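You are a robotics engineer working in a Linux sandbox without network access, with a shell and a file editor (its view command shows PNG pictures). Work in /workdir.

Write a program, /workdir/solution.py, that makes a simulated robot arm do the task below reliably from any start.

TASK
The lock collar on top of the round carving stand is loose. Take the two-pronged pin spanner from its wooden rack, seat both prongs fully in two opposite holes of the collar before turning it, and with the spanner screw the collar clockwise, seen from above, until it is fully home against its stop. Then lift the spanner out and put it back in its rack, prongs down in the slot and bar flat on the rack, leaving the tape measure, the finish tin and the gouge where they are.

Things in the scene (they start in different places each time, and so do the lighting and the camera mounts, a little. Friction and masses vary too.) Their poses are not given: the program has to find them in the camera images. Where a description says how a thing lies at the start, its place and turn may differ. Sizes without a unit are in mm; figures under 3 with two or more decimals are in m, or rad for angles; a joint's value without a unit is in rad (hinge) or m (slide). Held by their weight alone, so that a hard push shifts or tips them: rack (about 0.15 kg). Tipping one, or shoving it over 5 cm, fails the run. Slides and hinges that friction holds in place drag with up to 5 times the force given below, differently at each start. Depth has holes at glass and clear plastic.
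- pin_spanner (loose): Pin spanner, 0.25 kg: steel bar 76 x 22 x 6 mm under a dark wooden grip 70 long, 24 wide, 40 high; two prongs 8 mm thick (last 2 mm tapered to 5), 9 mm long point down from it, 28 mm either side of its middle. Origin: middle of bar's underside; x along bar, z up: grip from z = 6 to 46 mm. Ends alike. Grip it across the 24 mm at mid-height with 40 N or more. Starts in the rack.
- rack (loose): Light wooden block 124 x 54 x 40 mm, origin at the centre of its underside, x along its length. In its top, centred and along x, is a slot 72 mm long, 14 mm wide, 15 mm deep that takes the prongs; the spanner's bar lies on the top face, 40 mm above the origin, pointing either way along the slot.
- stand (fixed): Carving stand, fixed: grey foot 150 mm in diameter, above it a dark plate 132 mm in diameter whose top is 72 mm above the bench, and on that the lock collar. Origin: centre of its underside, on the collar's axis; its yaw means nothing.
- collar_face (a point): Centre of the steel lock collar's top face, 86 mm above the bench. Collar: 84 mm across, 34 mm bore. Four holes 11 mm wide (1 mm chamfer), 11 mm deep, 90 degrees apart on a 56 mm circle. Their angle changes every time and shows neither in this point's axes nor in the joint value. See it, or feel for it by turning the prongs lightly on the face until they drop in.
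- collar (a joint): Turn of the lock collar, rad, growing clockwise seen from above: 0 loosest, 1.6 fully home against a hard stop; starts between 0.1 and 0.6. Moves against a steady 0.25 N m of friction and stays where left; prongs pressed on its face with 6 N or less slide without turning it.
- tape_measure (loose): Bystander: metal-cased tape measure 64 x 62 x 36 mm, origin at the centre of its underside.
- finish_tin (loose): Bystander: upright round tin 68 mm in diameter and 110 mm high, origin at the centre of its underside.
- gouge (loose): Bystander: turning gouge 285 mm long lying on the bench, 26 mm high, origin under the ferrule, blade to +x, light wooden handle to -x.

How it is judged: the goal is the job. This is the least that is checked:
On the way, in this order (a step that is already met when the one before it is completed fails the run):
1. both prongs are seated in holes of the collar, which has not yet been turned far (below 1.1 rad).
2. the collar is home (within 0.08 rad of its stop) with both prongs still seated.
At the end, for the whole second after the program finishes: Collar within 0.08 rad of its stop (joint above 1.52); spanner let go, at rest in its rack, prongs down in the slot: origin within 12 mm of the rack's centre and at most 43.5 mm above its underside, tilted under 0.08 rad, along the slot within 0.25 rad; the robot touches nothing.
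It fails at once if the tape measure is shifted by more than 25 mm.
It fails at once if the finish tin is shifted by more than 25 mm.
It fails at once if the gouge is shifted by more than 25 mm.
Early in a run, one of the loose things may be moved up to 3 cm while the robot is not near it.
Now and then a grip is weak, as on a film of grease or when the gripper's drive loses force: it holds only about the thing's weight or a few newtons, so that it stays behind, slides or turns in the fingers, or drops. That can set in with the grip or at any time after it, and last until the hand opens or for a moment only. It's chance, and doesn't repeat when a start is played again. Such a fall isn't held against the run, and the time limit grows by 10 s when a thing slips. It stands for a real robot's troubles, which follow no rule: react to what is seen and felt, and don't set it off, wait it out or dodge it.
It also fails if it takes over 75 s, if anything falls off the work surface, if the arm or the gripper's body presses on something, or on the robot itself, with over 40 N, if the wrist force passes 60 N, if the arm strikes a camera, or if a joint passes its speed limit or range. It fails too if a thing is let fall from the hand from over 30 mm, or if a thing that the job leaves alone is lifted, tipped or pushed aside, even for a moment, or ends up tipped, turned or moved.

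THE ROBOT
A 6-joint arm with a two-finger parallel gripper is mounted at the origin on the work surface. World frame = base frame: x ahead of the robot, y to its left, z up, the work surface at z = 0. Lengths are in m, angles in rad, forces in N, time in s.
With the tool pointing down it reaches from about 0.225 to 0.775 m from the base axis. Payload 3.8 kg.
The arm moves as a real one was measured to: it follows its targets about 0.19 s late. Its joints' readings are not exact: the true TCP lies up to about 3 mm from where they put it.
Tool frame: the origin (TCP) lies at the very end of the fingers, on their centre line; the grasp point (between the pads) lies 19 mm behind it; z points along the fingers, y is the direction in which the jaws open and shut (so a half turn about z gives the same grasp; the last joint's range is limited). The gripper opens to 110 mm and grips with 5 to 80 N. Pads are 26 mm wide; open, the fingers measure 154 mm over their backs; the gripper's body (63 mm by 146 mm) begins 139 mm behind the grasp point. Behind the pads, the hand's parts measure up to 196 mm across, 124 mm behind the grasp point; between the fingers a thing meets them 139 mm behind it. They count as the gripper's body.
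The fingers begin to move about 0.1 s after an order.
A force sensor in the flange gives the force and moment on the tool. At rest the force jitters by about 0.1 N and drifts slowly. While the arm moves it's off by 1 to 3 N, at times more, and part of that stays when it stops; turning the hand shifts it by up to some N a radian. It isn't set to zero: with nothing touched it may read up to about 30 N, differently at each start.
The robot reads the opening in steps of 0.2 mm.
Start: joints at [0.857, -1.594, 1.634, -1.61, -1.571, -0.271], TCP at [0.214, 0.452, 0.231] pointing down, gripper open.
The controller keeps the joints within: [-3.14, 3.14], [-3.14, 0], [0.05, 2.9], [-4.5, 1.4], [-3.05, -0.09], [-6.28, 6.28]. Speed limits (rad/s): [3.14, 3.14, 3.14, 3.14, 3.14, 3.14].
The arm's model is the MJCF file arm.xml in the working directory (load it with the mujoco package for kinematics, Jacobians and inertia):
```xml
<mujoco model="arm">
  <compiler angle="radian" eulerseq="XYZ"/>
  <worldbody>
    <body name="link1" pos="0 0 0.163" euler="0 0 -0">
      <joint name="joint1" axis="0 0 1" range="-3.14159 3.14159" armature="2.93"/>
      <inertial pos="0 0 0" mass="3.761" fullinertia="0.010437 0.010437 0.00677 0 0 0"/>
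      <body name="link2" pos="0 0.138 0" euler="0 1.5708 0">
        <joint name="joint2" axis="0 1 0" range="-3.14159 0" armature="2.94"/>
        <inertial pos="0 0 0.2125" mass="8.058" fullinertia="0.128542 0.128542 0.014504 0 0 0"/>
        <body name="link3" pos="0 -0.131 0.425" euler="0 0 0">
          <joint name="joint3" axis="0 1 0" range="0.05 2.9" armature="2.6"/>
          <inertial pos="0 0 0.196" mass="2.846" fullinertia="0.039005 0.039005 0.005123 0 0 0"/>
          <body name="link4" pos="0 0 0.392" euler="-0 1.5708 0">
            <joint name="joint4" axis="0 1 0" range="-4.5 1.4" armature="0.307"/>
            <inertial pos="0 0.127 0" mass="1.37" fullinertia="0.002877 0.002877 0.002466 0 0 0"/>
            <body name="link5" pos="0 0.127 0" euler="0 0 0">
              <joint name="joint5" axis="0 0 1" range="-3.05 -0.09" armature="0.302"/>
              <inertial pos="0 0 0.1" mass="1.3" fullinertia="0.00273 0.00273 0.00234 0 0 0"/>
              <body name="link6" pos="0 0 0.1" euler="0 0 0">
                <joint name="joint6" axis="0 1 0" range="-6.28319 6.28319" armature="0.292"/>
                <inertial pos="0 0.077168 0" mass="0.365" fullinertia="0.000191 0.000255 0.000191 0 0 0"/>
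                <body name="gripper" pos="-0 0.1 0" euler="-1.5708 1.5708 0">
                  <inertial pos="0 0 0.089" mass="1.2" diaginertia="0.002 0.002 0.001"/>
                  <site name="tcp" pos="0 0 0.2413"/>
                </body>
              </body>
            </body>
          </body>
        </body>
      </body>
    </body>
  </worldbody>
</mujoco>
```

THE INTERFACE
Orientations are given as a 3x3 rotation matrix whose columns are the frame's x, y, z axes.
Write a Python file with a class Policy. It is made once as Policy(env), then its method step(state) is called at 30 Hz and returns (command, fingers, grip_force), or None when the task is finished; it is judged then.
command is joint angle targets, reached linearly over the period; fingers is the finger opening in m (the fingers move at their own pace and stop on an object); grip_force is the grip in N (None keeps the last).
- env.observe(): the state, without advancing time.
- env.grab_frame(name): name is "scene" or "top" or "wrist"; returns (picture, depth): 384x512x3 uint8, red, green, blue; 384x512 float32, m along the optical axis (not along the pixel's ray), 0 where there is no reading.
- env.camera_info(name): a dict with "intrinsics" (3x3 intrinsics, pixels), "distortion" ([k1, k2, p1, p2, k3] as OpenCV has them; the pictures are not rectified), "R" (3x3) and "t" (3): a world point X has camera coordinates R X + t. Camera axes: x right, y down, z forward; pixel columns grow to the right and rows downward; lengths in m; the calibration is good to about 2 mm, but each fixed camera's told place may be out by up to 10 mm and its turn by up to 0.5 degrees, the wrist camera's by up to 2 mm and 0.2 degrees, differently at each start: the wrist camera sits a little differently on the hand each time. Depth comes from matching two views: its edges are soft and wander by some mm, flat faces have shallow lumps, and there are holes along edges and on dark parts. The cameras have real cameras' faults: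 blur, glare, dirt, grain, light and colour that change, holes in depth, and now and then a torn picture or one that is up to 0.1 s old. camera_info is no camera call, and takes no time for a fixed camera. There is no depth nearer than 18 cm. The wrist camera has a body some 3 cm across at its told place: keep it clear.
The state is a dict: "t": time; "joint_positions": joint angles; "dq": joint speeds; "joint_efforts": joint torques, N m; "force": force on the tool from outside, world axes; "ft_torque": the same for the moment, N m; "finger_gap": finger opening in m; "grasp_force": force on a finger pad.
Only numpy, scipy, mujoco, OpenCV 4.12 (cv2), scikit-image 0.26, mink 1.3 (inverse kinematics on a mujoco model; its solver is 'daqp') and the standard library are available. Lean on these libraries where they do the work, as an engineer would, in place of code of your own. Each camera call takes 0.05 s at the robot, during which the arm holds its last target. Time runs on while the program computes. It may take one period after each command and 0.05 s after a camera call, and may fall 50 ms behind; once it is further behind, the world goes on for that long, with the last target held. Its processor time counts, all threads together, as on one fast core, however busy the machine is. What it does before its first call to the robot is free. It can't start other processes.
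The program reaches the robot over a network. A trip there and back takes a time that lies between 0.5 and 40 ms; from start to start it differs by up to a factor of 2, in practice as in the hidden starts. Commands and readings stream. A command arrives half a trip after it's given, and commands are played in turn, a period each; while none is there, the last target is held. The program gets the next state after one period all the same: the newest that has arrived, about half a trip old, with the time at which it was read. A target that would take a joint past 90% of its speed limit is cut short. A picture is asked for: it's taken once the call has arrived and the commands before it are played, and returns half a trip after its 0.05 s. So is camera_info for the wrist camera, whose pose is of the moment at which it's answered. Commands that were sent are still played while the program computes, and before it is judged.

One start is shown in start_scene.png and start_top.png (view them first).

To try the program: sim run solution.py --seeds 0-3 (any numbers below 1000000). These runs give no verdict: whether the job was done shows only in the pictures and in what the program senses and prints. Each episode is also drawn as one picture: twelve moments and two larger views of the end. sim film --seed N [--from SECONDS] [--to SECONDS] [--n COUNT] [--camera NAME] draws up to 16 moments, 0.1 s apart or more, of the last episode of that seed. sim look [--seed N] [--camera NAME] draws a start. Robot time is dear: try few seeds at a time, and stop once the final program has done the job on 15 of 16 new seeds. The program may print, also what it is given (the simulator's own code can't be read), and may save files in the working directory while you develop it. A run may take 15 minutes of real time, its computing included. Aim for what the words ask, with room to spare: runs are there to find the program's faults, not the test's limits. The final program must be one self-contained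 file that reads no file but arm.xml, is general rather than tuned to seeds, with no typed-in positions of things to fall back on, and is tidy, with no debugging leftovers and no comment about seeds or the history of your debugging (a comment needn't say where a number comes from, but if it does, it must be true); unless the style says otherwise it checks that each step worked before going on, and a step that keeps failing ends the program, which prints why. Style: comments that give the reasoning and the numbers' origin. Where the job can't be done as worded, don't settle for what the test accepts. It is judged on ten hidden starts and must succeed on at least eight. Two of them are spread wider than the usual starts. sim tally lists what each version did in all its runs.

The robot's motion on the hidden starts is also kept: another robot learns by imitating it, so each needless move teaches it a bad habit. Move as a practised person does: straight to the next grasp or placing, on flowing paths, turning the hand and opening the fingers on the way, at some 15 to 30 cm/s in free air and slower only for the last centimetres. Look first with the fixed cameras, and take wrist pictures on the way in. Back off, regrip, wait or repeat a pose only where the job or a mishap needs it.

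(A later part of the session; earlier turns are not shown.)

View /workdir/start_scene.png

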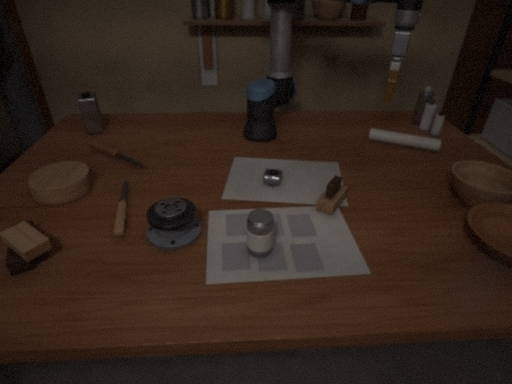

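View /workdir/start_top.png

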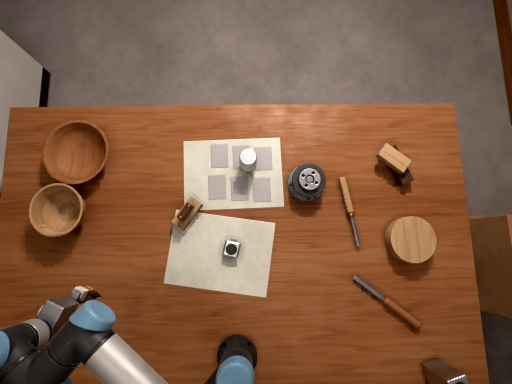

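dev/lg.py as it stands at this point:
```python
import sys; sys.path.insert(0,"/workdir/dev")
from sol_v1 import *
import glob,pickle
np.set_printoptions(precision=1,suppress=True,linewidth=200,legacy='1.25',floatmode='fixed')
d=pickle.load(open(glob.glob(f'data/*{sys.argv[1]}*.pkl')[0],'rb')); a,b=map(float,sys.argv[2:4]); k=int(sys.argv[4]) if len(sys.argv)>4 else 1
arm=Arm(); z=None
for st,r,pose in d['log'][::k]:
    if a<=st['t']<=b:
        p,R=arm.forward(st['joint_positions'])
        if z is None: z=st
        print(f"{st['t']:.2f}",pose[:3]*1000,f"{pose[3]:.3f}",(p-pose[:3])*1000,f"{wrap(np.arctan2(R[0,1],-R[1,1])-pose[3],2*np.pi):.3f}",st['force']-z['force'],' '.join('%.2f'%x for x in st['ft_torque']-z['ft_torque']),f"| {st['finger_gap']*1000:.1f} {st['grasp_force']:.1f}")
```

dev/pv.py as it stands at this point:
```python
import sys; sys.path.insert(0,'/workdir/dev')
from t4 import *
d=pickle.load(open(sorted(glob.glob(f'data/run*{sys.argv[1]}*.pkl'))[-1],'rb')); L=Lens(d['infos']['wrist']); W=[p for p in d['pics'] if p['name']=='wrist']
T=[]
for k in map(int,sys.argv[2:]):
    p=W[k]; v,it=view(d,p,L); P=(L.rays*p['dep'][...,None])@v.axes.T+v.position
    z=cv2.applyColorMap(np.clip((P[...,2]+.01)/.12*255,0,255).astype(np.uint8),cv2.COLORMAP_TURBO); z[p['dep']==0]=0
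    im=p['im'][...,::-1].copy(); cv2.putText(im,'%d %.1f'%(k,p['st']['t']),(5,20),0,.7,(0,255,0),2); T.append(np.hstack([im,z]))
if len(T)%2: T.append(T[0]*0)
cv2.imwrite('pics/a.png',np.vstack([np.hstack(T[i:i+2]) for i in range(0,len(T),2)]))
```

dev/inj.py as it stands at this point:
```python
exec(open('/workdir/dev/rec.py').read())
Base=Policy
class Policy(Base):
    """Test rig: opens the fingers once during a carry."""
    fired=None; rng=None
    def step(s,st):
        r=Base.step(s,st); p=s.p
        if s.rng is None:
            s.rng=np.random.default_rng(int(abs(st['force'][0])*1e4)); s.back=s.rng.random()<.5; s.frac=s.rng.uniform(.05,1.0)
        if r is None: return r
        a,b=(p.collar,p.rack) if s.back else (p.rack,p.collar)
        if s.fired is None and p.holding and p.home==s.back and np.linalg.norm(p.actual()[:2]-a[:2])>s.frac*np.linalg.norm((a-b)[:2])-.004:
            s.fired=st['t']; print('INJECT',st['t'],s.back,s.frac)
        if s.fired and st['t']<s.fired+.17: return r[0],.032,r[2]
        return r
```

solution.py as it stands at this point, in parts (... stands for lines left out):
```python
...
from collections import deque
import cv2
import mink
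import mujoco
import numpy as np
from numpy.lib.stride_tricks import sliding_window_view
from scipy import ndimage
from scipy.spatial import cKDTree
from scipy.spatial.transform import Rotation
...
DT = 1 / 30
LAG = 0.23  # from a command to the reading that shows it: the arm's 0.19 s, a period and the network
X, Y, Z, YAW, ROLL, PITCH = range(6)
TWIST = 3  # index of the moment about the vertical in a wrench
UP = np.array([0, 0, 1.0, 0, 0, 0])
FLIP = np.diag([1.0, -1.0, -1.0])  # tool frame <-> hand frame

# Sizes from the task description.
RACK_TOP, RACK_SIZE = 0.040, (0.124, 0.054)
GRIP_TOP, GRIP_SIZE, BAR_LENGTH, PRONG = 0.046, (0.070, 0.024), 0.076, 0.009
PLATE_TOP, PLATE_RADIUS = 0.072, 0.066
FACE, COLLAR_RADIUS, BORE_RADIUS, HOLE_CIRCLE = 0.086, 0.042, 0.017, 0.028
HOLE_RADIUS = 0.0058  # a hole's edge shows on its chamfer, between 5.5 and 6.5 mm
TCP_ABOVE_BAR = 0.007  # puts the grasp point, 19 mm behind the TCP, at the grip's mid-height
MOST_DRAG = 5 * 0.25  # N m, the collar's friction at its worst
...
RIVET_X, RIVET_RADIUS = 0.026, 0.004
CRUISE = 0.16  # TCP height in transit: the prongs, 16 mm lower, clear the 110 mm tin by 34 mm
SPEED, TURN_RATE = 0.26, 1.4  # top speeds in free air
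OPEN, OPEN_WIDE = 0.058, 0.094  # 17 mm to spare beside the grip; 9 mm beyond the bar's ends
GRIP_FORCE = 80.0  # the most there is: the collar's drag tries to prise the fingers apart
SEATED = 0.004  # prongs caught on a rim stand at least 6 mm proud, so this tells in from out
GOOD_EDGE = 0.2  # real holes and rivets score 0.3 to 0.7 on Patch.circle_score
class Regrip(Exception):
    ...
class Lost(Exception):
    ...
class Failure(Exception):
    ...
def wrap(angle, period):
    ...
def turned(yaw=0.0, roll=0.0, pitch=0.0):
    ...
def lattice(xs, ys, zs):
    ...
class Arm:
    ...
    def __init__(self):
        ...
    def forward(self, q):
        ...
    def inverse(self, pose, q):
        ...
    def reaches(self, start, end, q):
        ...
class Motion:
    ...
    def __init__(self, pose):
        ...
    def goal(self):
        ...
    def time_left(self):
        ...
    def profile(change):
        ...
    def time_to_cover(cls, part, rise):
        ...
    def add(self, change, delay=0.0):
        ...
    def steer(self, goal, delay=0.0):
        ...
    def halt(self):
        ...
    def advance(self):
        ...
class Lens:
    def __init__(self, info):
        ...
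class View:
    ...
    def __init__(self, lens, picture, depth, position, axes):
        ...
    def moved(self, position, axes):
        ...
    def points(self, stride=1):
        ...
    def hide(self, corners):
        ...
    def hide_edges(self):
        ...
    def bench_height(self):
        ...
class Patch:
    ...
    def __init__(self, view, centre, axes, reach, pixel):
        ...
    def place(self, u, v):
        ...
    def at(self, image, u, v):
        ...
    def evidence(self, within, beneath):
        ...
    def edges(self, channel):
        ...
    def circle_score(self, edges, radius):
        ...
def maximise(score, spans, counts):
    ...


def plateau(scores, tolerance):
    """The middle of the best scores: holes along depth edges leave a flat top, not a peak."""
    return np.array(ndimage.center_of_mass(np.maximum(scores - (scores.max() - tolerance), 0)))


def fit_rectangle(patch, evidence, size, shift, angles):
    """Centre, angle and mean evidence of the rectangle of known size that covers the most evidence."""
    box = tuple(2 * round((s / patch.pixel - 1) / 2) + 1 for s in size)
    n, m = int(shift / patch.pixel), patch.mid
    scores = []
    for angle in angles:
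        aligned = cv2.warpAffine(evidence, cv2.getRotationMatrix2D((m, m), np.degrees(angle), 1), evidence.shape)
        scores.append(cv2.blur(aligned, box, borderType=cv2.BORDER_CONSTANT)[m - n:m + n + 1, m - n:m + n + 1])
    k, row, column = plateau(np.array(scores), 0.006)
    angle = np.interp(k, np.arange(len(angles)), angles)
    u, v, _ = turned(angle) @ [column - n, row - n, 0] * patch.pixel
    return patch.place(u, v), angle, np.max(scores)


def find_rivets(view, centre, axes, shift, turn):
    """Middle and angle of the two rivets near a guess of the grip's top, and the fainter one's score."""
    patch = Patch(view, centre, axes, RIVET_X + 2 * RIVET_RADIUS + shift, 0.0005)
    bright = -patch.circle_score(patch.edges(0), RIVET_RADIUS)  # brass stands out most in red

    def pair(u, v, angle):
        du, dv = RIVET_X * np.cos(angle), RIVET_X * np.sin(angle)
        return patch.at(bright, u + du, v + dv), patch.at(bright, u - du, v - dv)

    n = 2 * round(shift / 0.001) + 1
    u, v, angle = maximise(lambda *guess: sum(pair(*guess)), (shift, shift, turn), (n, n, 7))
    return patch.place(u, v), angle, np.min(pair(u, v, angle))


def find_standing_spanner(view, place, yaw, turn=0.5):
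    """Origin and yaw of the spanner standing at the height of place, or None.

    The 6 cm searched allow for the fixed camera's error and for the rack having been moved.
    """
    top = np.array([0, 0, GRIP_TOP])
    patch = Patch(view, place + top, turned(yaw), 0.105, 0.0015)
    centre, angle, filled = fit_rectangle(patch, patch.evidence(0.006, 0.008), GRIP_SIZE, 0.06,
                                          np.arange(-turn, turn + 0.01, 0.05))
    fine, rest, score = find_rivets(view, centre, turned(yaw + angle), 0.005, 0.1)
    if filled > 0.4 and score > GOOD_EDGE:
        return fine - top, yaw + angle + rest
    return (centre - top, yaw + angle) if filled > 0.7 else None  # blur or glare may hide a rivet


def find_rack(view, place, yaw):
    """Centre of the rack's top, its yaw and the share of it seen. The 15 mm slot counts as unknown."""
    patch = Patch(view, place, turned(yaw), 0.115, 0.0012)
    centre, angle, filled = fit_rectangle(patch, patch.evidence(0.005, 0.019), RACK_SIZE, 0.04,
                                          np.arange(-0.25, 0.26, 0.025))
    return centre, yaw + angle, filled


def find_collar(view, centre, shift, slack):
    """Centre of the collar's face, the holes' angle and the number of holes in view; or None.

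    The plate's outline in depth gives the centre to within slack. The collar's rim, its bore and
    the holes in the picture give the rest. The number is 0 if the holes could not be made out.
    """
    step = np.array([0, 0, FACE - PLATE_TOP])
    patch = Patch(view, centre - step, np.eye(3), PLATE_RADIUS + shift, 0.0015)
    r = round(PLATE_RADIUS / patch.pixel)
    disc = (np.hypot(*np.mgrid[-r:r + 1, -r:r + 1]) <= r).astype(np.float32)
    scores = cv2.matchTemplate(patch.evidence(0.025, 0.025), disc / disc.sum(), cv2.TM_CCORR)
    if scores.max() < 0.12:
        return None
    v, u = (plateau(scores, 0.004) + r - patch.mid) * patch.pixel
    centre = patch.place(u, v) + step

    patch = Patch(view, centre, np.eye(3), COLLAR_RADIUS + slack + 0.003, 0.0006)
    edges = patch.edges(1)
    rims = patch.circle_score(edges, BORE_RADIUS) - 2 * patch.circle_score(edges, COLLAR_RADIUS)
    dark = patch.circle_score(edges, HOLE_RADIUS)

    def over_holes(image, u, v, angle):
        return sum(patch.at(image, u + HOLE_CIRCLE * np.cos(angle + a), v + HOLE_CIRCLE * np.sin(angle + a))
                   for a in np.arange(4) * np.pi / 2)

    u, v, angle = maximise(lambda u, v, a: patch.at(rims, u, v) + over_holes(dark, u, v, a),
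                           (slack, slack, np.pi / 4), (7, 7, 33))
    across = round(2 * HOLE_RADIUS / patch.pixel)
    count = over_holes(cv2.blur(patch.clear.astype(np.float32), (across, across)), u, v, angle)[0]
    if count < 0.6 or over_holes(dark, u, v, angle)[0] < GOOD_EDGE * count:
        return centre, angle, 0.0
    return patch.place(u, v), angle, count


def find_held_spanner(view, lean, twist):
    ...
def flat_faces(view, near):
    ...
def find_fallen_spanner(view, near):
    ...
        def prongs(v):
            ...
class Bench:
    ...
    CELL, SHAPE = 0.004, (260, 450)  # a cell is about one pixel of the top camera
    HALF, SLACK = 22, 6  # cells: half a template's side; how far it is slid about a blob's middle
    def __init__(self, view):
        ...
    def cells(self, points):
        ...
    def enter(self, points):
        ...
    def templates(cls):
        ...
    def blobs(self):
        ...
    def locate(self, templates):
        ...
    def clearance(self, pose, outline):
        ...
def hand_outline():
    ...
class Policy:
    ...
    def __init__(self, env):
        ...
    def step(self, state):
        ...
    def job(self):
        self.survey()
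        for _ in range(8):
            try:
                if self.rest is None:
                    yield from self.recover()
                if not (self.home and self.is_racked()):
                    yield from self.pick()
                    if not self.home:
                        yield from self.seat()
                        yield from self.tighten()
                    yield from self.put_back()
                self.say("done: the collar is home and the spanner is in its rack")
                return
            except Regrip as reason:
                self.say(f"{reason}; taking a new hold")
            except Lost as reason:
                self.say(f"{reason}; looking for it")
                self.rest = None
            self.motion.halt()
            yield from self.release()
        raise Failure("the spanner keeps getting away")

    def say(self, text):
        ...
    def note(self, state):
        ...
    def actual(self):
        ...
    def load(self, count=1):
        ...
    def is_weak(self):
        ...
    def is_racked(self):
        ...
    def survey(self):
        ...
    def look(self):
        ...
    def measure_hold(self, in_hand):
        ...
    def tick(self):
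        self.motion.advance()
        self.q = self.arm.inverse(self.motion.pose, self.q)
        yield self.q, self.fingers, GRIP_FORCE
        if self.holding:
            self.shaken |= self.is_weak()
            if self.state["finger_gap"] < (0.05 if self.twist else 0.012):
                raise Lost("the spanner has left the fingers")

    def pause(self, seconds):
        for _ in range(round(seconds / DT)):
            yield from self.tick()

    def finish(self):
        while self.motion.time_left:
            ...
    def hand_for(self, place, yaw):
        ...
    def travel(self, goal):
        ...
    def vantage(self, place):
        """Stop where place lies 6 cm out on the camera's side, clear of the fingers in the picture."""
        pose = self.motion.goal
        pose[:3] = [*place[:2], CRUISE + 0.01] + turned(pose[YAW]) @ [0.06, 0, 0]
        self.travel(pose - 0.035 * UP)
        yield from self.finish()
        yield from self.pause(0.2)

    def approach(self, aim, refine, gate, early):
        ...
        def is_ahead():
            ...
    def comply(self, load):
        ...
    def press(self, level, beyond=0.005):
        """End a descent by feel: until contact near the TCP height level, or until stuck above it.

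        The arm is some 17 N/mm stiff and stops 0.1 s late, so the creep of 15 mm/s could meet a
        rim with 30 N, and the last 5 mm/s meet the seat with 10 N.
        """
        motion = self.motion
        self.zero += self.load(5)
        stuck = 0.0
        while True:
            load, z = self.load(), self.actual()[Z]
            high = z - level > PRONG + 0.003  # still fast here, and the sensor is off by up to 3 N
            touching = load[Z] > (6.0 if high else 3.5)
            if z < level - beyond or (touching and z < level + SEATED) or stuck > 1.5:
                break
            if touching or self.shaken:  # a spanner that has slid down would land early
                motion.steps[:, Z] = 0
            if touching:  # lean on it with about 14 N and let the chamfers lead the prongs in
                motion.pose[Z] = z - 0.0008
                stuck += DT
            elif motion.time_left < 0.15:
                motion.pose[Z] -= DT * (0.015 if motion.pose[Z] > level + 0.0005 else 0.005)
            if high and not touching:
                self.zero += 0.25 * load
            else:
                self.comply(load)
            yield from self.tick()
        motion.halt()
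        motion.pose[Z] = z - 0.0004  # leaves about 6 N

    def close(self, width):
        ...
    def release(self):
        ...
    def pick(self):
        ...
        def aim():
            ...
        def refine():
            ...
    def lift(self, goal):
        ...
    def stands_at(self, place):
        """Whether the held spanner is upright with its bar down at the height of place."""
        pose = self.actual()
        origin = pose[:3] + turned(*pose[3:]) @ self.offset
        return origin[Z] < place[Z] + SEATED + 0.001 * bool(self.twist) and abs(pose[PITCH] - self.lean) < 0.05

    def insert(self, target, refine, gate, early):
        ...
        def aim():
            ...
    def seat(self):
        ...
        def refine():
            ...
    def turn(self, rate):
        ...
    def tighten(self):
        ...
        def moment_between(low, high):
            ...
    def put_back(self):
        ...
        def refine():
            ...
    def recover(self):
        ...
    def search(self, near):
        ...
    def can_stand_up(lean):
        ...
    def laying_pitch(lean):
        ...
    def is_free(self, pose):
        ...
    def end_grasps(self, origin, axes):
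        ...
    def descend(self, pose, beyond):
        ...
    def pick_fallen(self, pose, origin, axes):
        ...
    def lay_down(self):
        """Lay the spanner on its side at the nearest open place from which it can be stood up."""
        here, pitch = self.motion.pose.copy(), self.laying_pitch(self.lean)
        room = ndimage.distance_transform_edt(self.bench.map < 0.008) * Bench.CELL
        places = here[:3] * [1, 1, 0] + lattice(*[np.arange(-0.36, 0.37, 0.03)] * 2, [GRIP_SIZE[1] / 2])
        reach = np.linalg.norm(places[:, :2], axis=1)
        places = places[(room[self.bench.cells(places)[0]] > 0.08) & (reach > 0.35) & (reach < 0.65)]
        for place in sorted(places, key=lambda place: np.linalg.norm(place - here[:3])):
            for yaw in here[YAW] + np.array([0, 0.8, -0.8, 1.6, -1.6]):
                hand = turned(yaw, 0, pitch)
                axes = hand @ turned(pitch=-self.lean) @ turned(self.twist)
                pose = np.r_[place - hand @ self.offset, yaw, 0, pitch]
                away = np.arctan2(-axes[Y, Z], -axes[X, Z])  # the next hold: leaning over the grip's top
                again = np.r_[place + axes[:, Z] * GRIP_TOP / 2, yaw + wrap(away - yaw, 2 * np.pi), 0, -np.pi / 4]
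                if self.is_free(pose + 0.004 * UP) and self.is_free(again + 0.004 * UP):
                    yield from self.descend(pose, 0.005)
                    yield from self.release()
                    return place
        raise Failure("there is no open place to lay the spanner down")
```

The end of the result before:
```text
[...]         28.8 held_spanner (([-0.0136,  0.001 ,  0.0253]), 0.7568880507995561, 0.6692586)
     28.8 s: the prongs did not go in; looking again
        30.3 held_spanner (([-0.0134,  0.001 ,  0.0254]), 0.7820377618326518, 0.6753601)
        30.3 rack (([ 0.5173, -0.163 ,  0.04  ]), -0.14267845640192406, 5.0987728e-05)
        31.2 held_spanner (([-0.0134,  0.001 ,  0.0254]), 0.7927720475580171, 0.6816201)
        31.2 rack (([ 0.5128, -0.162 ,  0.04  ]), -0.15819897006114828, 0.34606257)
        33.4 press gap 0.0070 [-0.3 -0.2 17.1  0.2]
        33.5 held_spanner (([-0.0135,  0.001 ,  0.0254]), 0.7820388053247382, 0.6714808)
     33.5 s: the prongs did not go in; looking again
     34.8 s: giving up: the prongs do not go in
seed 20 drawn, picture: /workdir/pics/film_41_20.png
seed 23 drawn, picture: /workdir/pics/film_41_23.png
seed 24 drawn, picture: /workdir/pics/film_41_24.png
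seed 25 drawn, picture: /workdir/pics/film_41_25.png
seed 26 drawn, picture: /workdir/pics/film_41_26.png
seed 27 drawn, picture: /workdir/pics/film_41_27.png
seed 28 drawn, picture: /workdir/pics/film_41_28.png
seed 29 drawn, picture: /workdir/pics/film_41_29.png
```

```bash
cd /workdir; python dev/lg.py 219974_357 7.2 8.2; python - <<'E'
import pickle,glob
d=pickle.load(open(glob.glob('data/*219904_865.pkl')[0],'rb')); print([(i,round(p['st']['t'],1)) for i,p in enumerate([p for p in d['pics'] if p['name']=='wrist'])])
E
python dev/pv.py 219904_865 -11 -10 -9 -8
```

View /workdir/pics/a.png

```text
7.21 [518.3 283.8 146.2] -3.332 [  1.1 -18.8  13.2] 0.004 [0.0 0.0 0.0] 0.00 0.00 0.00 | 21.7 80.0
7.24 [518.3 283.8 140.9] -3.332 [  0.9 -14.6  17.9] 0.003 [ 0.0  0.3 -0.1] -0.00 0.02 -0.01 | 21.7 80.0
7.28 [518.3 283.8 135.1] -3.332 [  0.6 -11.0  22.9] 0.003 [-0.2  0.0  0.3] -0.01 0.01 -0.01 | 21.7 80.0
7.31 [518.3 283.8 129.1] -3.332 [ 0.5 -8.2 27.4] 0.002 [-0.2  0.1  0.5] -0.03 0.01 -0.01 | 21.7 80.0
7.34 [518.3 283.8 123.3] -3.332 [ 0.4 -6.0 31.4] 0.002 [-0.1 -0.4  0.7] -0.06 0.01 -0.01 | 21.7 80.0
7.38 [518.3 283.9 118.1] -3.332 [ 0.3 -4.4 33.8] 0.001 [0.4 0.2 0.8] -0.09 0.01 -0.01 | 21.7 80.0
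7.49 [518.5 284.1 118.1] -3.332 [ 0.1 -1.6 20.2] 0.000 [ 0.0 -1.1  1.8] -0.19 -0.02 0.00 | 29.9 0.0
7.53 [518.7 284.5 118.1] -3.332 [-0.4 -1.6 16.4] 0.000 [-0.0 -1.2  2.2] -0.21 0.00 -0.01 | 31.0 0.0
7.56 [519.1 285.0 118.1] -3.332 [-0.8 -1.9 13.3] -0.000 [-0.1 -1.0  2.2] -0.22 0.01 -0.00 | 31.5 0.1
7.59 [519.4 285.5 128.1] -3.331 [-0.8 -1.9  0.8] -0.001 [-2.1  0.9 24.6] 0.91 0.74 0.04 | 31.8 11.6
7.62 [519.6 286.0 126.7] -3.331 [-0.4 -1.6  0.8] -0.001 [-6.2  4.3 39.1] 2.35 1.75 0.11 | 31.9 18.3
7.66 [519.6 286.3 125.9] -3.331 [ 0.2 -0.9  0.8] -0.001 [-9.1  7.1 52.1] 3.35 2.63 0.17 | 27.2 24.6
7.69 [519.5 286.5 125.7] -3.331 [ 0.9 -0.3  0.8] -0.000 [-12.2   5.3  59.0] 2.54 3.72 0.16 | 17.8 28.2
7.72 [519.5 286.5 125.7] -3.331 [ 0.8 -0.3  1.2] -0.000 [-13.7  -2.5  48.7] 0.03 4.10 0.06 | 9.1 48.2
7.76 [519.5 286.5 125.7] -3.331 [ 0.9 -0.5  1.6] -0.000 [-12.0  -3.7  49.1] -0.65 3.85 -0.04 | 5.0 57.6
7.79 [519.5 286.5 125.7] -3.331 [ 1.0 -0.5  2.1] -0.000 [-11.8  -3.8  46.2] -0.94 3.80 -0.03 | 3.2 58.8
7.83 [519.5 286.5 125.7] -3.331 [ 1.1 -0.4  2.5] -0.000 [-11.3  -4.5  44.2] -1.15 3.66 -0.04 | 2.1 58.9
7.86 [519.5 286.5 125.7] -3.331 [ 1.1 -0.2  2.7] 0.000 [-11.1  -4.8  42.9] -1.23 3.50 -0.03 | 1.7 58.3
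7.89 [519.5 286.5 125.7] -3.331 [ 1.2 -0.0  2.9] 0.000 [-8.0 -4.4 43.5] -1.14 2.54 0.01 | 6.5 19.6
7.92 [519.5 286.5 125.7] -3.331 [1.5 0.2 3.2] 0.000 [-6.2 -0.7 39.7] 0.32 1.89 0.05 | 16.0 17.9
7.96 [519.5 286.5 125.7] -3.331 [1.6 0.7 3.2] 0.000 [-3.5  3.0 30.8] 1.69 0.94 0.06 | 27.7 13.6
7.99 [519.5 286.5 125.7] -3.331 [1.4 1.0 2.8] 0.000 [ 0.8  3.2 15.6] 1.45 -0.39 0.01 | 40.6 6.3
8.03 [519.5 286.5 125.9] -3.331 [0.9 0.7 1.8] 0.000 [ 0.5 -0.2  3.3] 0.12 -0.07 -0.01 | 49.4 0.7
8.06 [519.5 286.5 126.5] -3.331 [0.3 0.2 0.1] 0.000 [ 0.2 -0.8  1.3] -0.16 0.01 -0.01 | 53.7 0.1
8.09 [519.5 286.5 127.9] -3.331 [ 0.0  0.1 -1.8] 0.000 [-0.1 -1.0  1.8] -0.12 -0.02 -0.01 | 55.9 0.2
8.12 [519.5 286.5 130.1] -3.331 [-0.0  0.1 -4.3] 0.000 [-0.1 -0.5  1.8] -0.02 -0.04 -0.01 | 57.0 0.2
8.16 [519.5 286.5 132.9] -3.331 [-0.0  0.1 -7.1] 0.000 [-0.0 -1.1  2.6] -0.26 -0.01 -0.01 | 57.5 0.0
8.19 [519.5 286.5 135.6] -3.331 [-0.1 -0.0 -9.7] 0.000 [-0.3 -1.0  2.3] -0.24 -0.00 -0.01 | 62.5 0.0
[(0, 3.2), (1, 4.0), (2, 4.9), (3, 7.2), (4, 8.0), (5, 14.8), (6, 21.0), (7, 21.8), (8, 24.2), (9, 25.6), (10, 26.6), (11, 28.9), (12, 30.4), (13, 31.3), (14, 33.7), (15, 35.1), (16, 36.0), (17, 38.4)]
```

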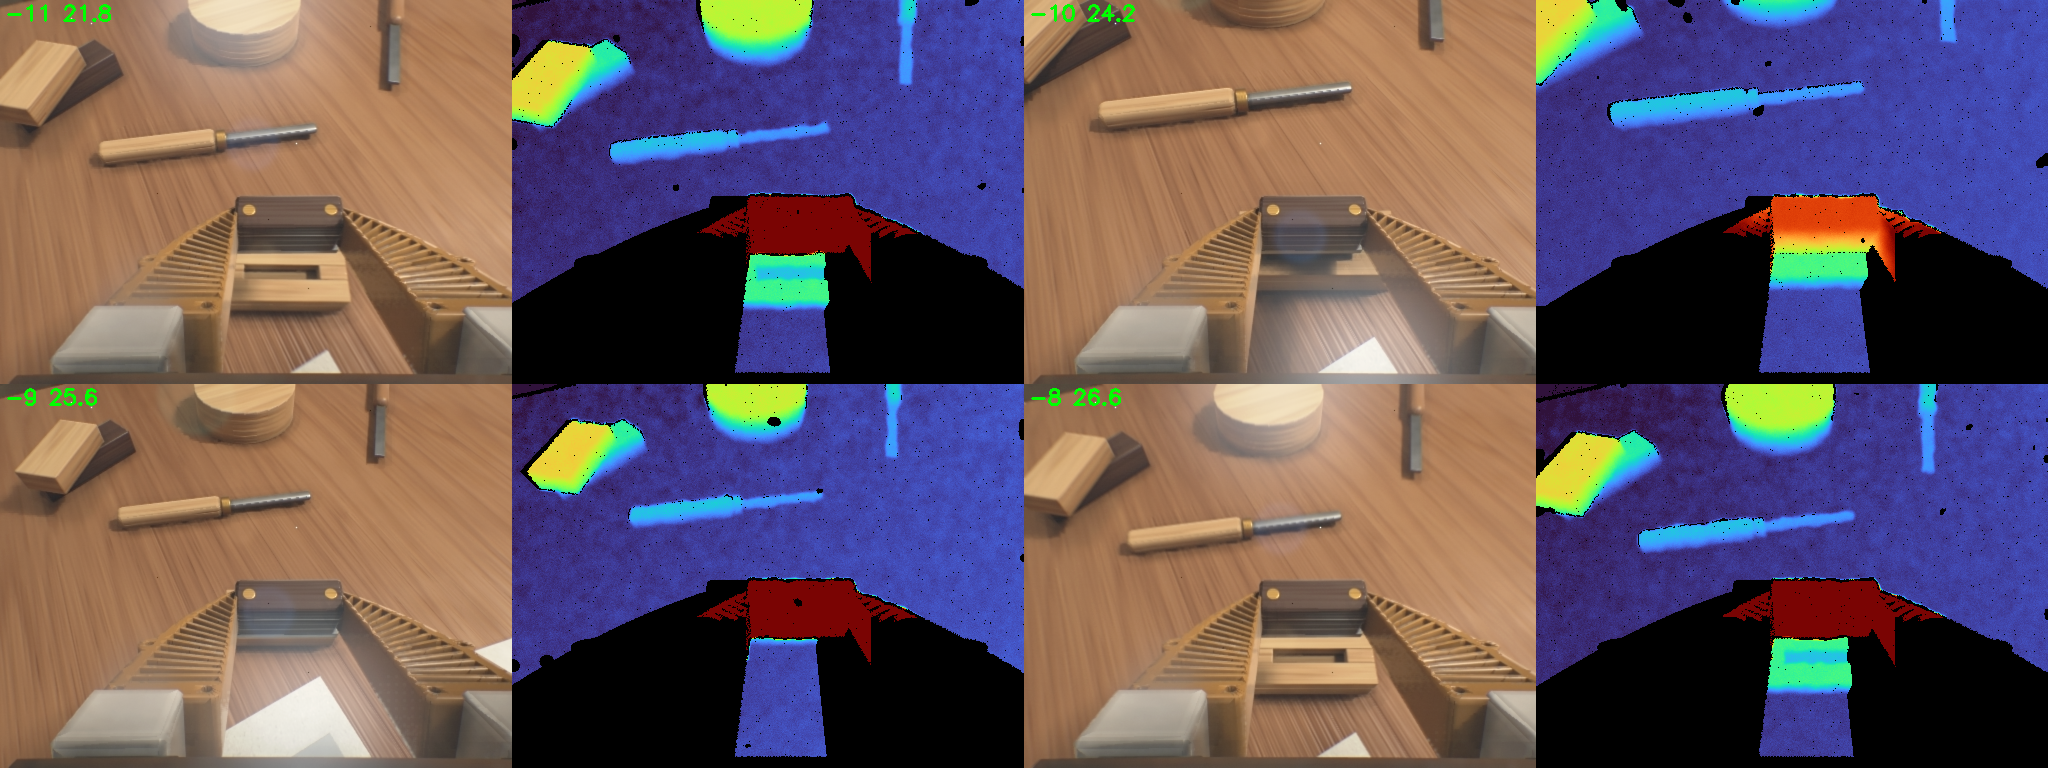

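```bash
cd /workdir; python - <<'E'
s=open('solution.py').read()
def rep(a,b):
    global s
    assert s.count(a)==1,(s.count(a),a); s=s.replace(a,b)
rep("RACK_TOP, RACK_SIZE = 0.040, (0.124, 0.054)","RACK_TOP, RACK_SIZE, SLOT_SIZE = 0.040, (0.124, 0.054), (0.072, 0.014)")
rep("""    return np.array(ndimage.center_of_mass(np.maximum(scores - (scores.max() - tolerance), 0)))""",
"""    excess = np.maximum(scores - (scores.max() - tolerance), 0)
    hills = ndimage.label(excess, np.ones((3,) * scores.ndim))[0]
    return np.array(ndimage.center_of_mass(excess * (hills == hills.flat[scores.argmax()])))""")
a=s.index("def fit_rectangle"); b=s.index("def find_rivets")
s=s[:a]+'''def fit_rectangles(patch, layers, shift, angles):
    """Centre and angle at which concentric rectangles, each an (evidence, size), cover the most evidence.

    Also returns that evidence as a share of the first rectangle's area.
    """
    n, m = int(shift / patch.pixel), patch.mid
    scores = np.zeros((len(angles), 2 * n + 1, 2 * n + 1))
    for evidence, size in layers:
        box = tuple(2 * round((s / patch.pixel - 1) / 2) + 1 for s in size)
        for score, angle in zip(scores, angles):
            aligned = cv2.warpAffine(evidence, cv2.getRotationMatrix2D((m, m), np.degrees(angle), 1), evidence.shape)
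            means = cv2.blur(aligned, box, borderType=cv2.BORDER_CONSTANT)[m - n:m + n + 1, m - n:m + n + 1]
            score += means * (np.prod(size) / np.prod(layers[0][1]))
    k, row, column = plateau(scores, 0.006)
    angle = np.interp(k, np.arange(len(angles)), angles)
    u, v, _ = turned(angle) @ [column - n, row - n, 0] * patch.pixel
    return patch.place(u, v), angle, scores.max()


'''+s[b:]
rep("""fit_rectangle(patch, patch.evidence(0.006, 0.008), GRIP_SIZE, 0.06,
                                          np""","""fit_rectangles(patch, [(patch.evidence(0.006, 0.008), GRIP_SIZE)], 0.06,
                                           np""")
a=s.index("def find_rack"); b=s.index("def find_collar")
s=s[:a]+'''def find_rack(view, place, yaw):
    """Centre of the rack's top, its yaw and the share of it seen.

    The slot, 15 mm deep, places it along its length when the fingers hide both its ends.
    """
    patch = Patch(view, place, turned(yaw), 0.105, 0.0015)
    top = patch.evidence(0.005, 0.019)
    slot = (np.abs(patch.height + 0.012) < 0.007).astype(np.float32) - (top > 0)
    centre, angle, filled = fit_rectangles(patch, [(top, RACK_SIZE), (slot, SLOT_SIZE)], 0.04,
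                                           np.arange(-0.24, 0.25, 0.03))
    return centre, yaw + angle, filled


'''+s[b:]
rep("""            self.shaken |= self.is_weak()
""","""            if self.is_weak() and not self.shaken:
                self.shaken = True
                self.stop_descent()  # it may be falling, and the fingers must not land on it
""")
rep("""    def pause(self, seconds):""","""    def stop_descent(self):
        motion = self.motion
        motion.steps[:, Z] = np.maximum(motion.steps[:, Z], 0) * (motion.goal[Z] > motion.pose[Z])
        motion.pose[Z] = max(motion.pose[Z], self.actual()[Z])

    def pause(self, seconds):""")
rep("""            self.motion.halt()
            yield from self.release()
""","""            self.motion.halt()
            self.stop_descent()
            yield from self.release()
""")
rep("""            if touching or self.shaken:  # a spanner that has slid down would land early
                motion.steps[:, Z] = 0
            if touching:  # lean on it with about 14 N and let the chamfers lead the prongs in
                motion.pose[Z] = z - 0.0008
                stuck += DT
            elif motion.time_left < 0.15:
                motion.pose[Z] -= DT * (0.015 if motion.pose[Z] > level + 0.0005 else 0.005)
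""","""            if touching:  # lean on it with about 14 N and let the chamfers lead the prongs in
                motion.steps[:, Z] = 0
                motion.pose[Z] = z - 0.0008 + 0.0001 * max(0, load[Z] - 25)
                stuck += DT
            elif motion.time_left < 0.15:  # a spanner that has slid down lands up to 39 mm early
                motion.pose[Z] -= DT * np.interp(motion.pose[Z] - level, [0, 0.001, 0.04, 0.05],
                                                 [0.005, 0.015, 0.015, 0.06])
""")
rep("""        pose[:3] = [*place[:2], CRUISE + 0.01] + turned(pose[YAW]) @ [0.06, 0, 0]
        self.travel(pose - 0.035 * UP)""","""        aside = 0.06 if abs(pose[PITCH]) < 0.4 else 0.0  # a leaning hand sees down between its fingers
        pose[:3] = [*place[:2], CRUISE - 0.025] + turned(pose[YAW]) @ [aside, 0, 0]
        self.travel(pose)""")
rep("place[Z] + SEATED + 0.001 * bool(self.twist) and","place[Z] + SEATED and")
rep("(reach < 0.65)","(reach < 0.6)")
rep("0, -np.pi / 4]\n","0, -0.9]\n")
rep("self.is_free(again + 0.004 * UP)","self.is_free(again + 0.002 * UP)")
open('solution.py','w').write(s)
E
sim run dev/inj.py --seeds 23,26,27,29-33 2>&1 | tee logs/c.txt | awk '/^seed|peaks|LOG/{print;on=0;next} /INJECT/{on=1} on' | grep -vE "standing_spanner None|held_sp" | cut -c1-200
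```

```text
seed 23: ran (25.66 s, 0.28 s of it while the program computed)
  peaks (forces smoothed over 0.04 s; joint_speed as a share of its limit): {'wrist_N': 5.48, 'joint_speed': 0.43}
    LOG run_220155_496
    INJECT 13.0917 True 0.3952321020627537
     13.5 s: the spanner has left the fingers; looking for it
        14.9 fallen_spanner (([ 0.6721, -0.0335,  0.0113]), ([[-0.9767, -0.    ,  0.2144], [ 0.2144, -0.    ,  0.9767], [ 0.    ,  1.    ,  0.    ]]))
       descend [ 0.6771 -0.011   0.0113 -1.7869  0.     -0.57  ] clear 0.004320839787036729
        19.3 press gap -0.0031 [ 0.4 -0.   1.2  0. ]
        21.4 rack (([ 0.6862, -0.1049,  0.04  ]), -0.38383706965138337, 0.4403359293937683)
        21.9 rack (([ 0.6872, -0.1073,  0.04  ]), -0.38384018425757604, 0.5566149517413108)
        23.3 press gap -0.0007 [-1.1 -0.7  4.3  0.2]
        24.3 rack (([ 0.6856, -0.1083,  0.04  ]), -0.3927165766719326, 0.4926128755473802)
        24.3 standing_spanner (([ 0.6879, -0.108 ,  0.04  ]), -0.3667906507460068)
     24.3 s: done: the collar is home and the spanner is in its rack
seed 26: ran (26.15 s, 0.26 s of it while the program computed)
  peaks (forces smoothed over 0.04 s; joint_speed as a share of its limit): {'wrist_N': 7.01, 'joint_speed': 0.64}
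    LOG run_220155_865
    INJECT 13.375 True 0.134118837340166
     13.8 s: the spanner has left the fingers; looking for it
        15.1 fallen_spanner (([0.5618, 0.0744, 0.0108]), ([[-0.8559, -0.    , -0.5171], [ 0.5171, -0.    , -0.8559], [ 0.    , -1.    ,  0.    ]]))
       descend [ 0.5485  0.0523  0.0137  1.0273 -0.     -0.76  ] clear 0.004789663102723215
        19.4 press gap -0.0032 [-0.5 -0.3  0.7 -0. ]
        21.4 rack (([ 0.5756, -0.267 ,  0.04  ]), 2.7102965570846207, 0.9044171091048948)
        22.2 rack (([ 0.5746, -0.2681,  0.04  ]), 2.7102965570846207, 0.3982114791870117)
        23.8 press gap -0.0020 [-0.2  0.4  3.7 -0.1]
        24.8 rack (([ 0.5753, -0.2653,  0.04  ]), 2.6977407361715326, 0.44566212504381136)
        24.8 standing_spanner (([ 0.5746, -0.2677,  0.04  ]), 2.719962958393755)
     24.8 s: done: the collar is home and the spanner is in its rack
seed 27: ran (31.99 s, 0.28 s of it while the program computed)
  peaks (forces smoothed over 0.04 s; joint_speed as a share of its limit): {'wrist_N': 6.49, 'joint_speed': 0.48}
    LOG run_220155_835
    INJECT 4.3917 False 0.0862586945031133
      4.8 s: the spanner has left the fingers; looking for it
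         6.2 fallen_spanner (([0.5469, 0.0993, 0.011 ]), ([[-0.6668, -0.    , -0.7452], [ 0.7452, -0.    , -0.6668], [ 0.    , -1.    ,  0.    ]]))
       descend [ 0.5298  0.084   0.011  -5.5533 -0.     -0.76  ] clear 0.002071406169304608
        10.8 press gap -0.0031 [-0.2  0.4  0.8  0. ]
        13.0 rack (([0.5447, 0.2507, 0.04  ]), -3.5393381214735813, 0.5080107684417438)
        13.5 rack (([0.5449, 0.2506, 0.04  ]), -3.5393381214735813, 0.505979613911721)
        14.8 press gap -0.0006 [ 0.3  1.4  5.3 -0.1]
        15.9 rack (([0.5455, 0.2518, 0.04  ]), -3.543590739356928, 0.44969063997268677)
        15.9 standing_spanner (([0.5446, 0.2511, 0.04  ]), -3.5250722208384095)
        17.5 standing_spanner (([0.5469, 0.2522, 0.04  ]), -6.6653176712125495)
        17.5 rack (([0.5468, 0.2507, 0.04  ]), -6.683615054702525, 0.33148810267448425)
        18.2 standing_spanner (([0.5482, 0.2513, 0.04  ]), -6.6653176712125495)
        18.2 rack (([0.5471, 0.2504, 0.04  ]), -6.664997773684971, 0.44903939962387085)
        21.7 collar (([ 0.6062, -0.1861,  0.086 ]), -0.37088246604879505, 2.0)
        22.2 collar (([ 0.6054, -0.1865,  0.086 ]), -0.3763366199612773, 1.3682472)
        23.4 press gap -0.0001 [-0.6  0.9  5.7 -0. ]
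     25.5 s: the collar is home after 1.12 rad of the hand, with 2.2 N m
        28.2 rack (([0.5473, 0.2512, 0.04  ]), -6.658353585260886, 0.2897601153260918)
        29.4 press gap 0.0000 [-1.1 -0.2  5.4  0. ]
        30.6 rack (([0.5473, 0.2508, 0.04  ]), -6.664997773684971, 0.44903939962387085)
        30.6 standing_spanner (([0.5472, 0.2508, 0.04  ]), -6.664997773684971)
     30.6 s: done: the collar is home and the spanner is in its rack
seed 29: ran (20.8 s, 0.15 s of it while the program computed)
  peaks (forces smoothed over 0.04 s; joint_speed as a share of its limit): {'wrist_N': 10.37, 'joint_speed': 0.36}
    LOG run_220155_357
    INJECT 7.2417 False 0.9863990355789742
         7.4 collar (([0.5195, 0.2834, 0.086 ]), -0.19634954084936207, 1.4023914)
      7.7 s: the spanner has left the fingers; looking for it
         9.7 standing_spanner (([0.5196, 0.2838, 0.086 ]), -3.336181677111472)
        10.0 standing_spanner (([0.5197, 0.2838, 0.086 ]), -3.328366795416942)
        10.8 standing_spanner (([0.519 , 0.2824, 0.086 ]), -3.328366795416942)
        12.1 press gap -0.0001 [-1.7  0.3  4.3 -0. ]
     14.2 s: the collar is home after 1.15 rad of the hand, with 2.1 N m
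        17.0 rack (([ 0.532 , -0.1628,  0.04  ]), -3.265860143815078, 0.28804123305505325)
        18.3 press gap 0.0001 [-1.3  0.6  5.7  0. ]
        19.4 rack (([ 0.5323, -0.1604,  0.04  ]), -3.271371542553787, 0.413871705532074)
        19.4 standing_spanner (([ 0.533 , -0.1627,  0.04  ]), -3.260260431442676)
     19.4 s: done: the collar is home and the spanner is in its rack
seed 30: ran (24.9 s, 0.12 s of it while the program computed)
  peaks (forces smoothed over 0.04 s; joint_speed as a share of its limit): {'wrist_N': 6.91, 'joint_speed': 0.56}
    LOG run_220208_736
    INJECT 12.1 True 0.410781058611102
     12.5 s: the spanner has left the fingers; looking for it
        13.8 fallen_spanner (([ 0.5428, -0.0621,  0.0114]), ([[-0.9908, -0.    , -0.1351], [ 0.1351, -0.    , -0.9908], [ 0.    , -1.    ,  0.    ]]))
       descend [ 0.5397 -0.0849  0.0114  1.4353 -0.     -0.57  ] clear 0.004379802197815401
        18.3 press gap -0.0030 [-0.2 -0.5  0.1  0. ]
        20.1 rack (([ 0.5637, -0.1496,  0.04  ]), 2.8747468222799757, 0.5362263315467424)
        20.9 rack (([ 0.5621, -0.1479,  0.04  ]), 3.0150066015715984, 0.604640870645482)
        22.5 press gap -0.0015 [-0.6  0.5  3.9 -0.1]
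        23.5 rack (([ 0.5625, -0.1474,  0.04  ]), 3.006079641996146, 0.46173885464668274)
        23.5 standing_spanner (([ 0.562 , -0.1476,  0.04  ]), 3.0265190384095955)
     23.5 s: done: the collar is home and the spanner is in its rack
seed 31: ran (34.45 s, 0.24 s of it while the program computed)
  peaks (forces smoothed over 0.04 s; joint_speed as a share of its limit): {'wrist_N': 7.75, 'joint_speed': 0.43}
    LOG run_220209_991
    INJECT 12.225 True 0.4659967020879367
     12.7 s: the spanner has left the fingers; looking for it
        14.0 fallen_spanner (([0.6473, 0.0125, 0.011 ]), ([[-0.9487, -0.    ,  0.3162], [ 0.3162, -0.    ,  0.9487], [ 0.    ,  1.    ,  0.    ]]))
       descend [ 0.6546  0.0343  0.003  -1.8925  0.     -0.    ] clear 0.0029747050482912788
        18.2 press gap -0.0031 [ 0.1  0.6  0.6 -0. ]
       descend [ 0.6019 -0.0039  0.0013 -1.8925  0.      0.    ] clear 0.0012602675827620528
        21.8 press gap -0.0011 [-1.4  0.7  6.  -0. ]
        24.7 fallen_spanner (([ 0.5951, -0.0291,  0.0108]), ([[-0.9417, -0.    ,  0.3363], [ 0.3363, -0.    ,  0.9417], [ 0.    ,  1.    ,  0.    ]]))
       descend [ 0.6038 -0.0049  0.0137 -1.9138  0.     -0.76  ] clear 0.004735965677166668
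        28.4 press gap -0.0030 [0.1 0.1 0.  0. ]
        30.2 rack (([0.6536, 0.0891, 0.04  ]), -0.4174224530689852, 0.8668489693313517)
        31.0 rack (([0.656 , 0.0864, 0.04  ]), -0.4174224530689852, 0.4746907635401654)
        32.1 press gap 0.0015 [-1.1 -0.   5.5  0.2]
        33.1 rack (([0.655 , 0.0854, 0.04  ]), -0.4276768580907644, 0.45359817147254944)
        33.1 standing_spanner (([0.6564, 0.0863, 0.04  ]), -0.4054546358685423)
     33.1 s: done: the collar is home and the spanner is in its rack
seed 32: ran (22.53 s, 0.15 s of it while the program computed)
  peaks (forces smoothed over 0.04 s; joint_speed as a share of its limit): {'wrist_N': 6.72, 'joint_speed': 0.52}
    LOG run_220214_259
    INJECT 9.9917 True 0.0514980243157791
     10.4 s: the spanner has left the fingers; looking for it
        11.8 fallen_spanner (([0.5583, 0.0508, 0.0107]), ([[ 0.9398, -0.    ,  0.3417], [ 0.3417,  0.    , -0.9398], [ 0.    ,  1.    ,  0.    ]]))
       descend [ 0.5662  0.0292  0.0107 -4.3636  0.     -0.57  ] clear 0.0036484258851022418
        15.9 press gap -0.0031 [0.1 0.4 0.  0. ]
        17.8 rack (([0.5424, 0.0862, 0.04  ]), -2.7633313438730065, 0.17233608663082123)
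        18.5 rack (([0.5354, 0.0866, 0.04  ]), -2.7633313438730065, 0.5835743107462442)
        20.1 press gap -0.0014 [-0.8 -0.2  4.4 -0.1]
        21.1 rack (([0.5364, 0.0873, 0.04  ]), -2.7653146793348435, 0.4718332886695862)
        21.1 standing_spanner (([0.5348, 0.0869, 0.04  ]), -2.750554187491197)
     21.1 s: done: the collar is home and the spanner is in its rack
seed 33: ran (34.24 s, 0.26 s of it while the program computed)
  peaks (forces smoothed over 0.04 s; joint_speed as a share of its limit): {'wrist_N': 10.43, 'joint_speed': 0.49}
    LOG run_220221_089
    INJECT 11.4917 True 0.28014038222354076
     11.9 s: the spanner has left the fingers; looking for it
        13.3 fallen_spanner (([0.6205, 0.0483, 0.0111]), ([[-0.9701, -0.    ,  0.2425], [ 0.2425, -0.    ,  0.9701], [ 0.    ,  1.    ,  0.    ]]))
       descend [ 0.6261  0.0706  0.0111 -1.8158  0.      0.19  ] clear 0.008638911077320604
        17.4 press gap -0.0031 [-0.2  0.   0.3 -0. ]
       descend [ 0.4816  0.1529  0.0092 -1.8158  0.      0.19  ] clear 0.006718239033980171
        21.4 press gap -0.0009 [-1.4 -0.2  5.2  0.1]
        24.3 fallen_spanner (([0.4764, 0.1294, 0.0109]), ([[-0.9712, -0.    ,  0.2382], [ 0.2382, -0.    ,  0.9712], [ 0.    ,  1.    ,  0.    ]]))
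       descend [ 0.4825  0.1544  0.0138 -1.8113  0.     -0.76  ] clear 0.004808295540680083
        28.0 press gap -0.0031 [-0.  -0.2  0.2 -0. ]
        29.9 rack (([0.6259, 0.1309, 0.04  ]), 0.006982519418196831, 0.5308800397380706)
        30.7 rack (([0.6291, 0.1265, 0.04  ]), 0.006982519418196831, 0.519620112193528)
        31.7 press gap 0.0022 [-1.4 -0.4  5.4  0.3]
        32.9 rack (([0.6287, 0.1254, 0.04  ]), 0.008449957398448038, 0.4353630840778351)
        32.9 standing_spanner (([0.6298, 0.1262, 0.04  ]), 0.02014553326811907)
     32.9 s: done: the collar is home and the spanner is in its rack
seed 23 drawn, picture: /workdir/pics/film_49_23.png
seed 26 drawn, picture: /workdir/pics/film_49_26.png
seed 27 drawn, picture: /workdir/pics/film_49_27.png
seed 29 drawn, picture: /workdir/pics/film_49_29.png
seed 30 drawn, picture: /workdir/pics/film_49_30.png
seed 31 drawn, picture: /workdir/pics/film_49_31.png
seed 32 drawn, picture: /workdir/pics/film_49_32.png
seed 33 drawn, picture: /workdir/pics/film_49_33.png
```

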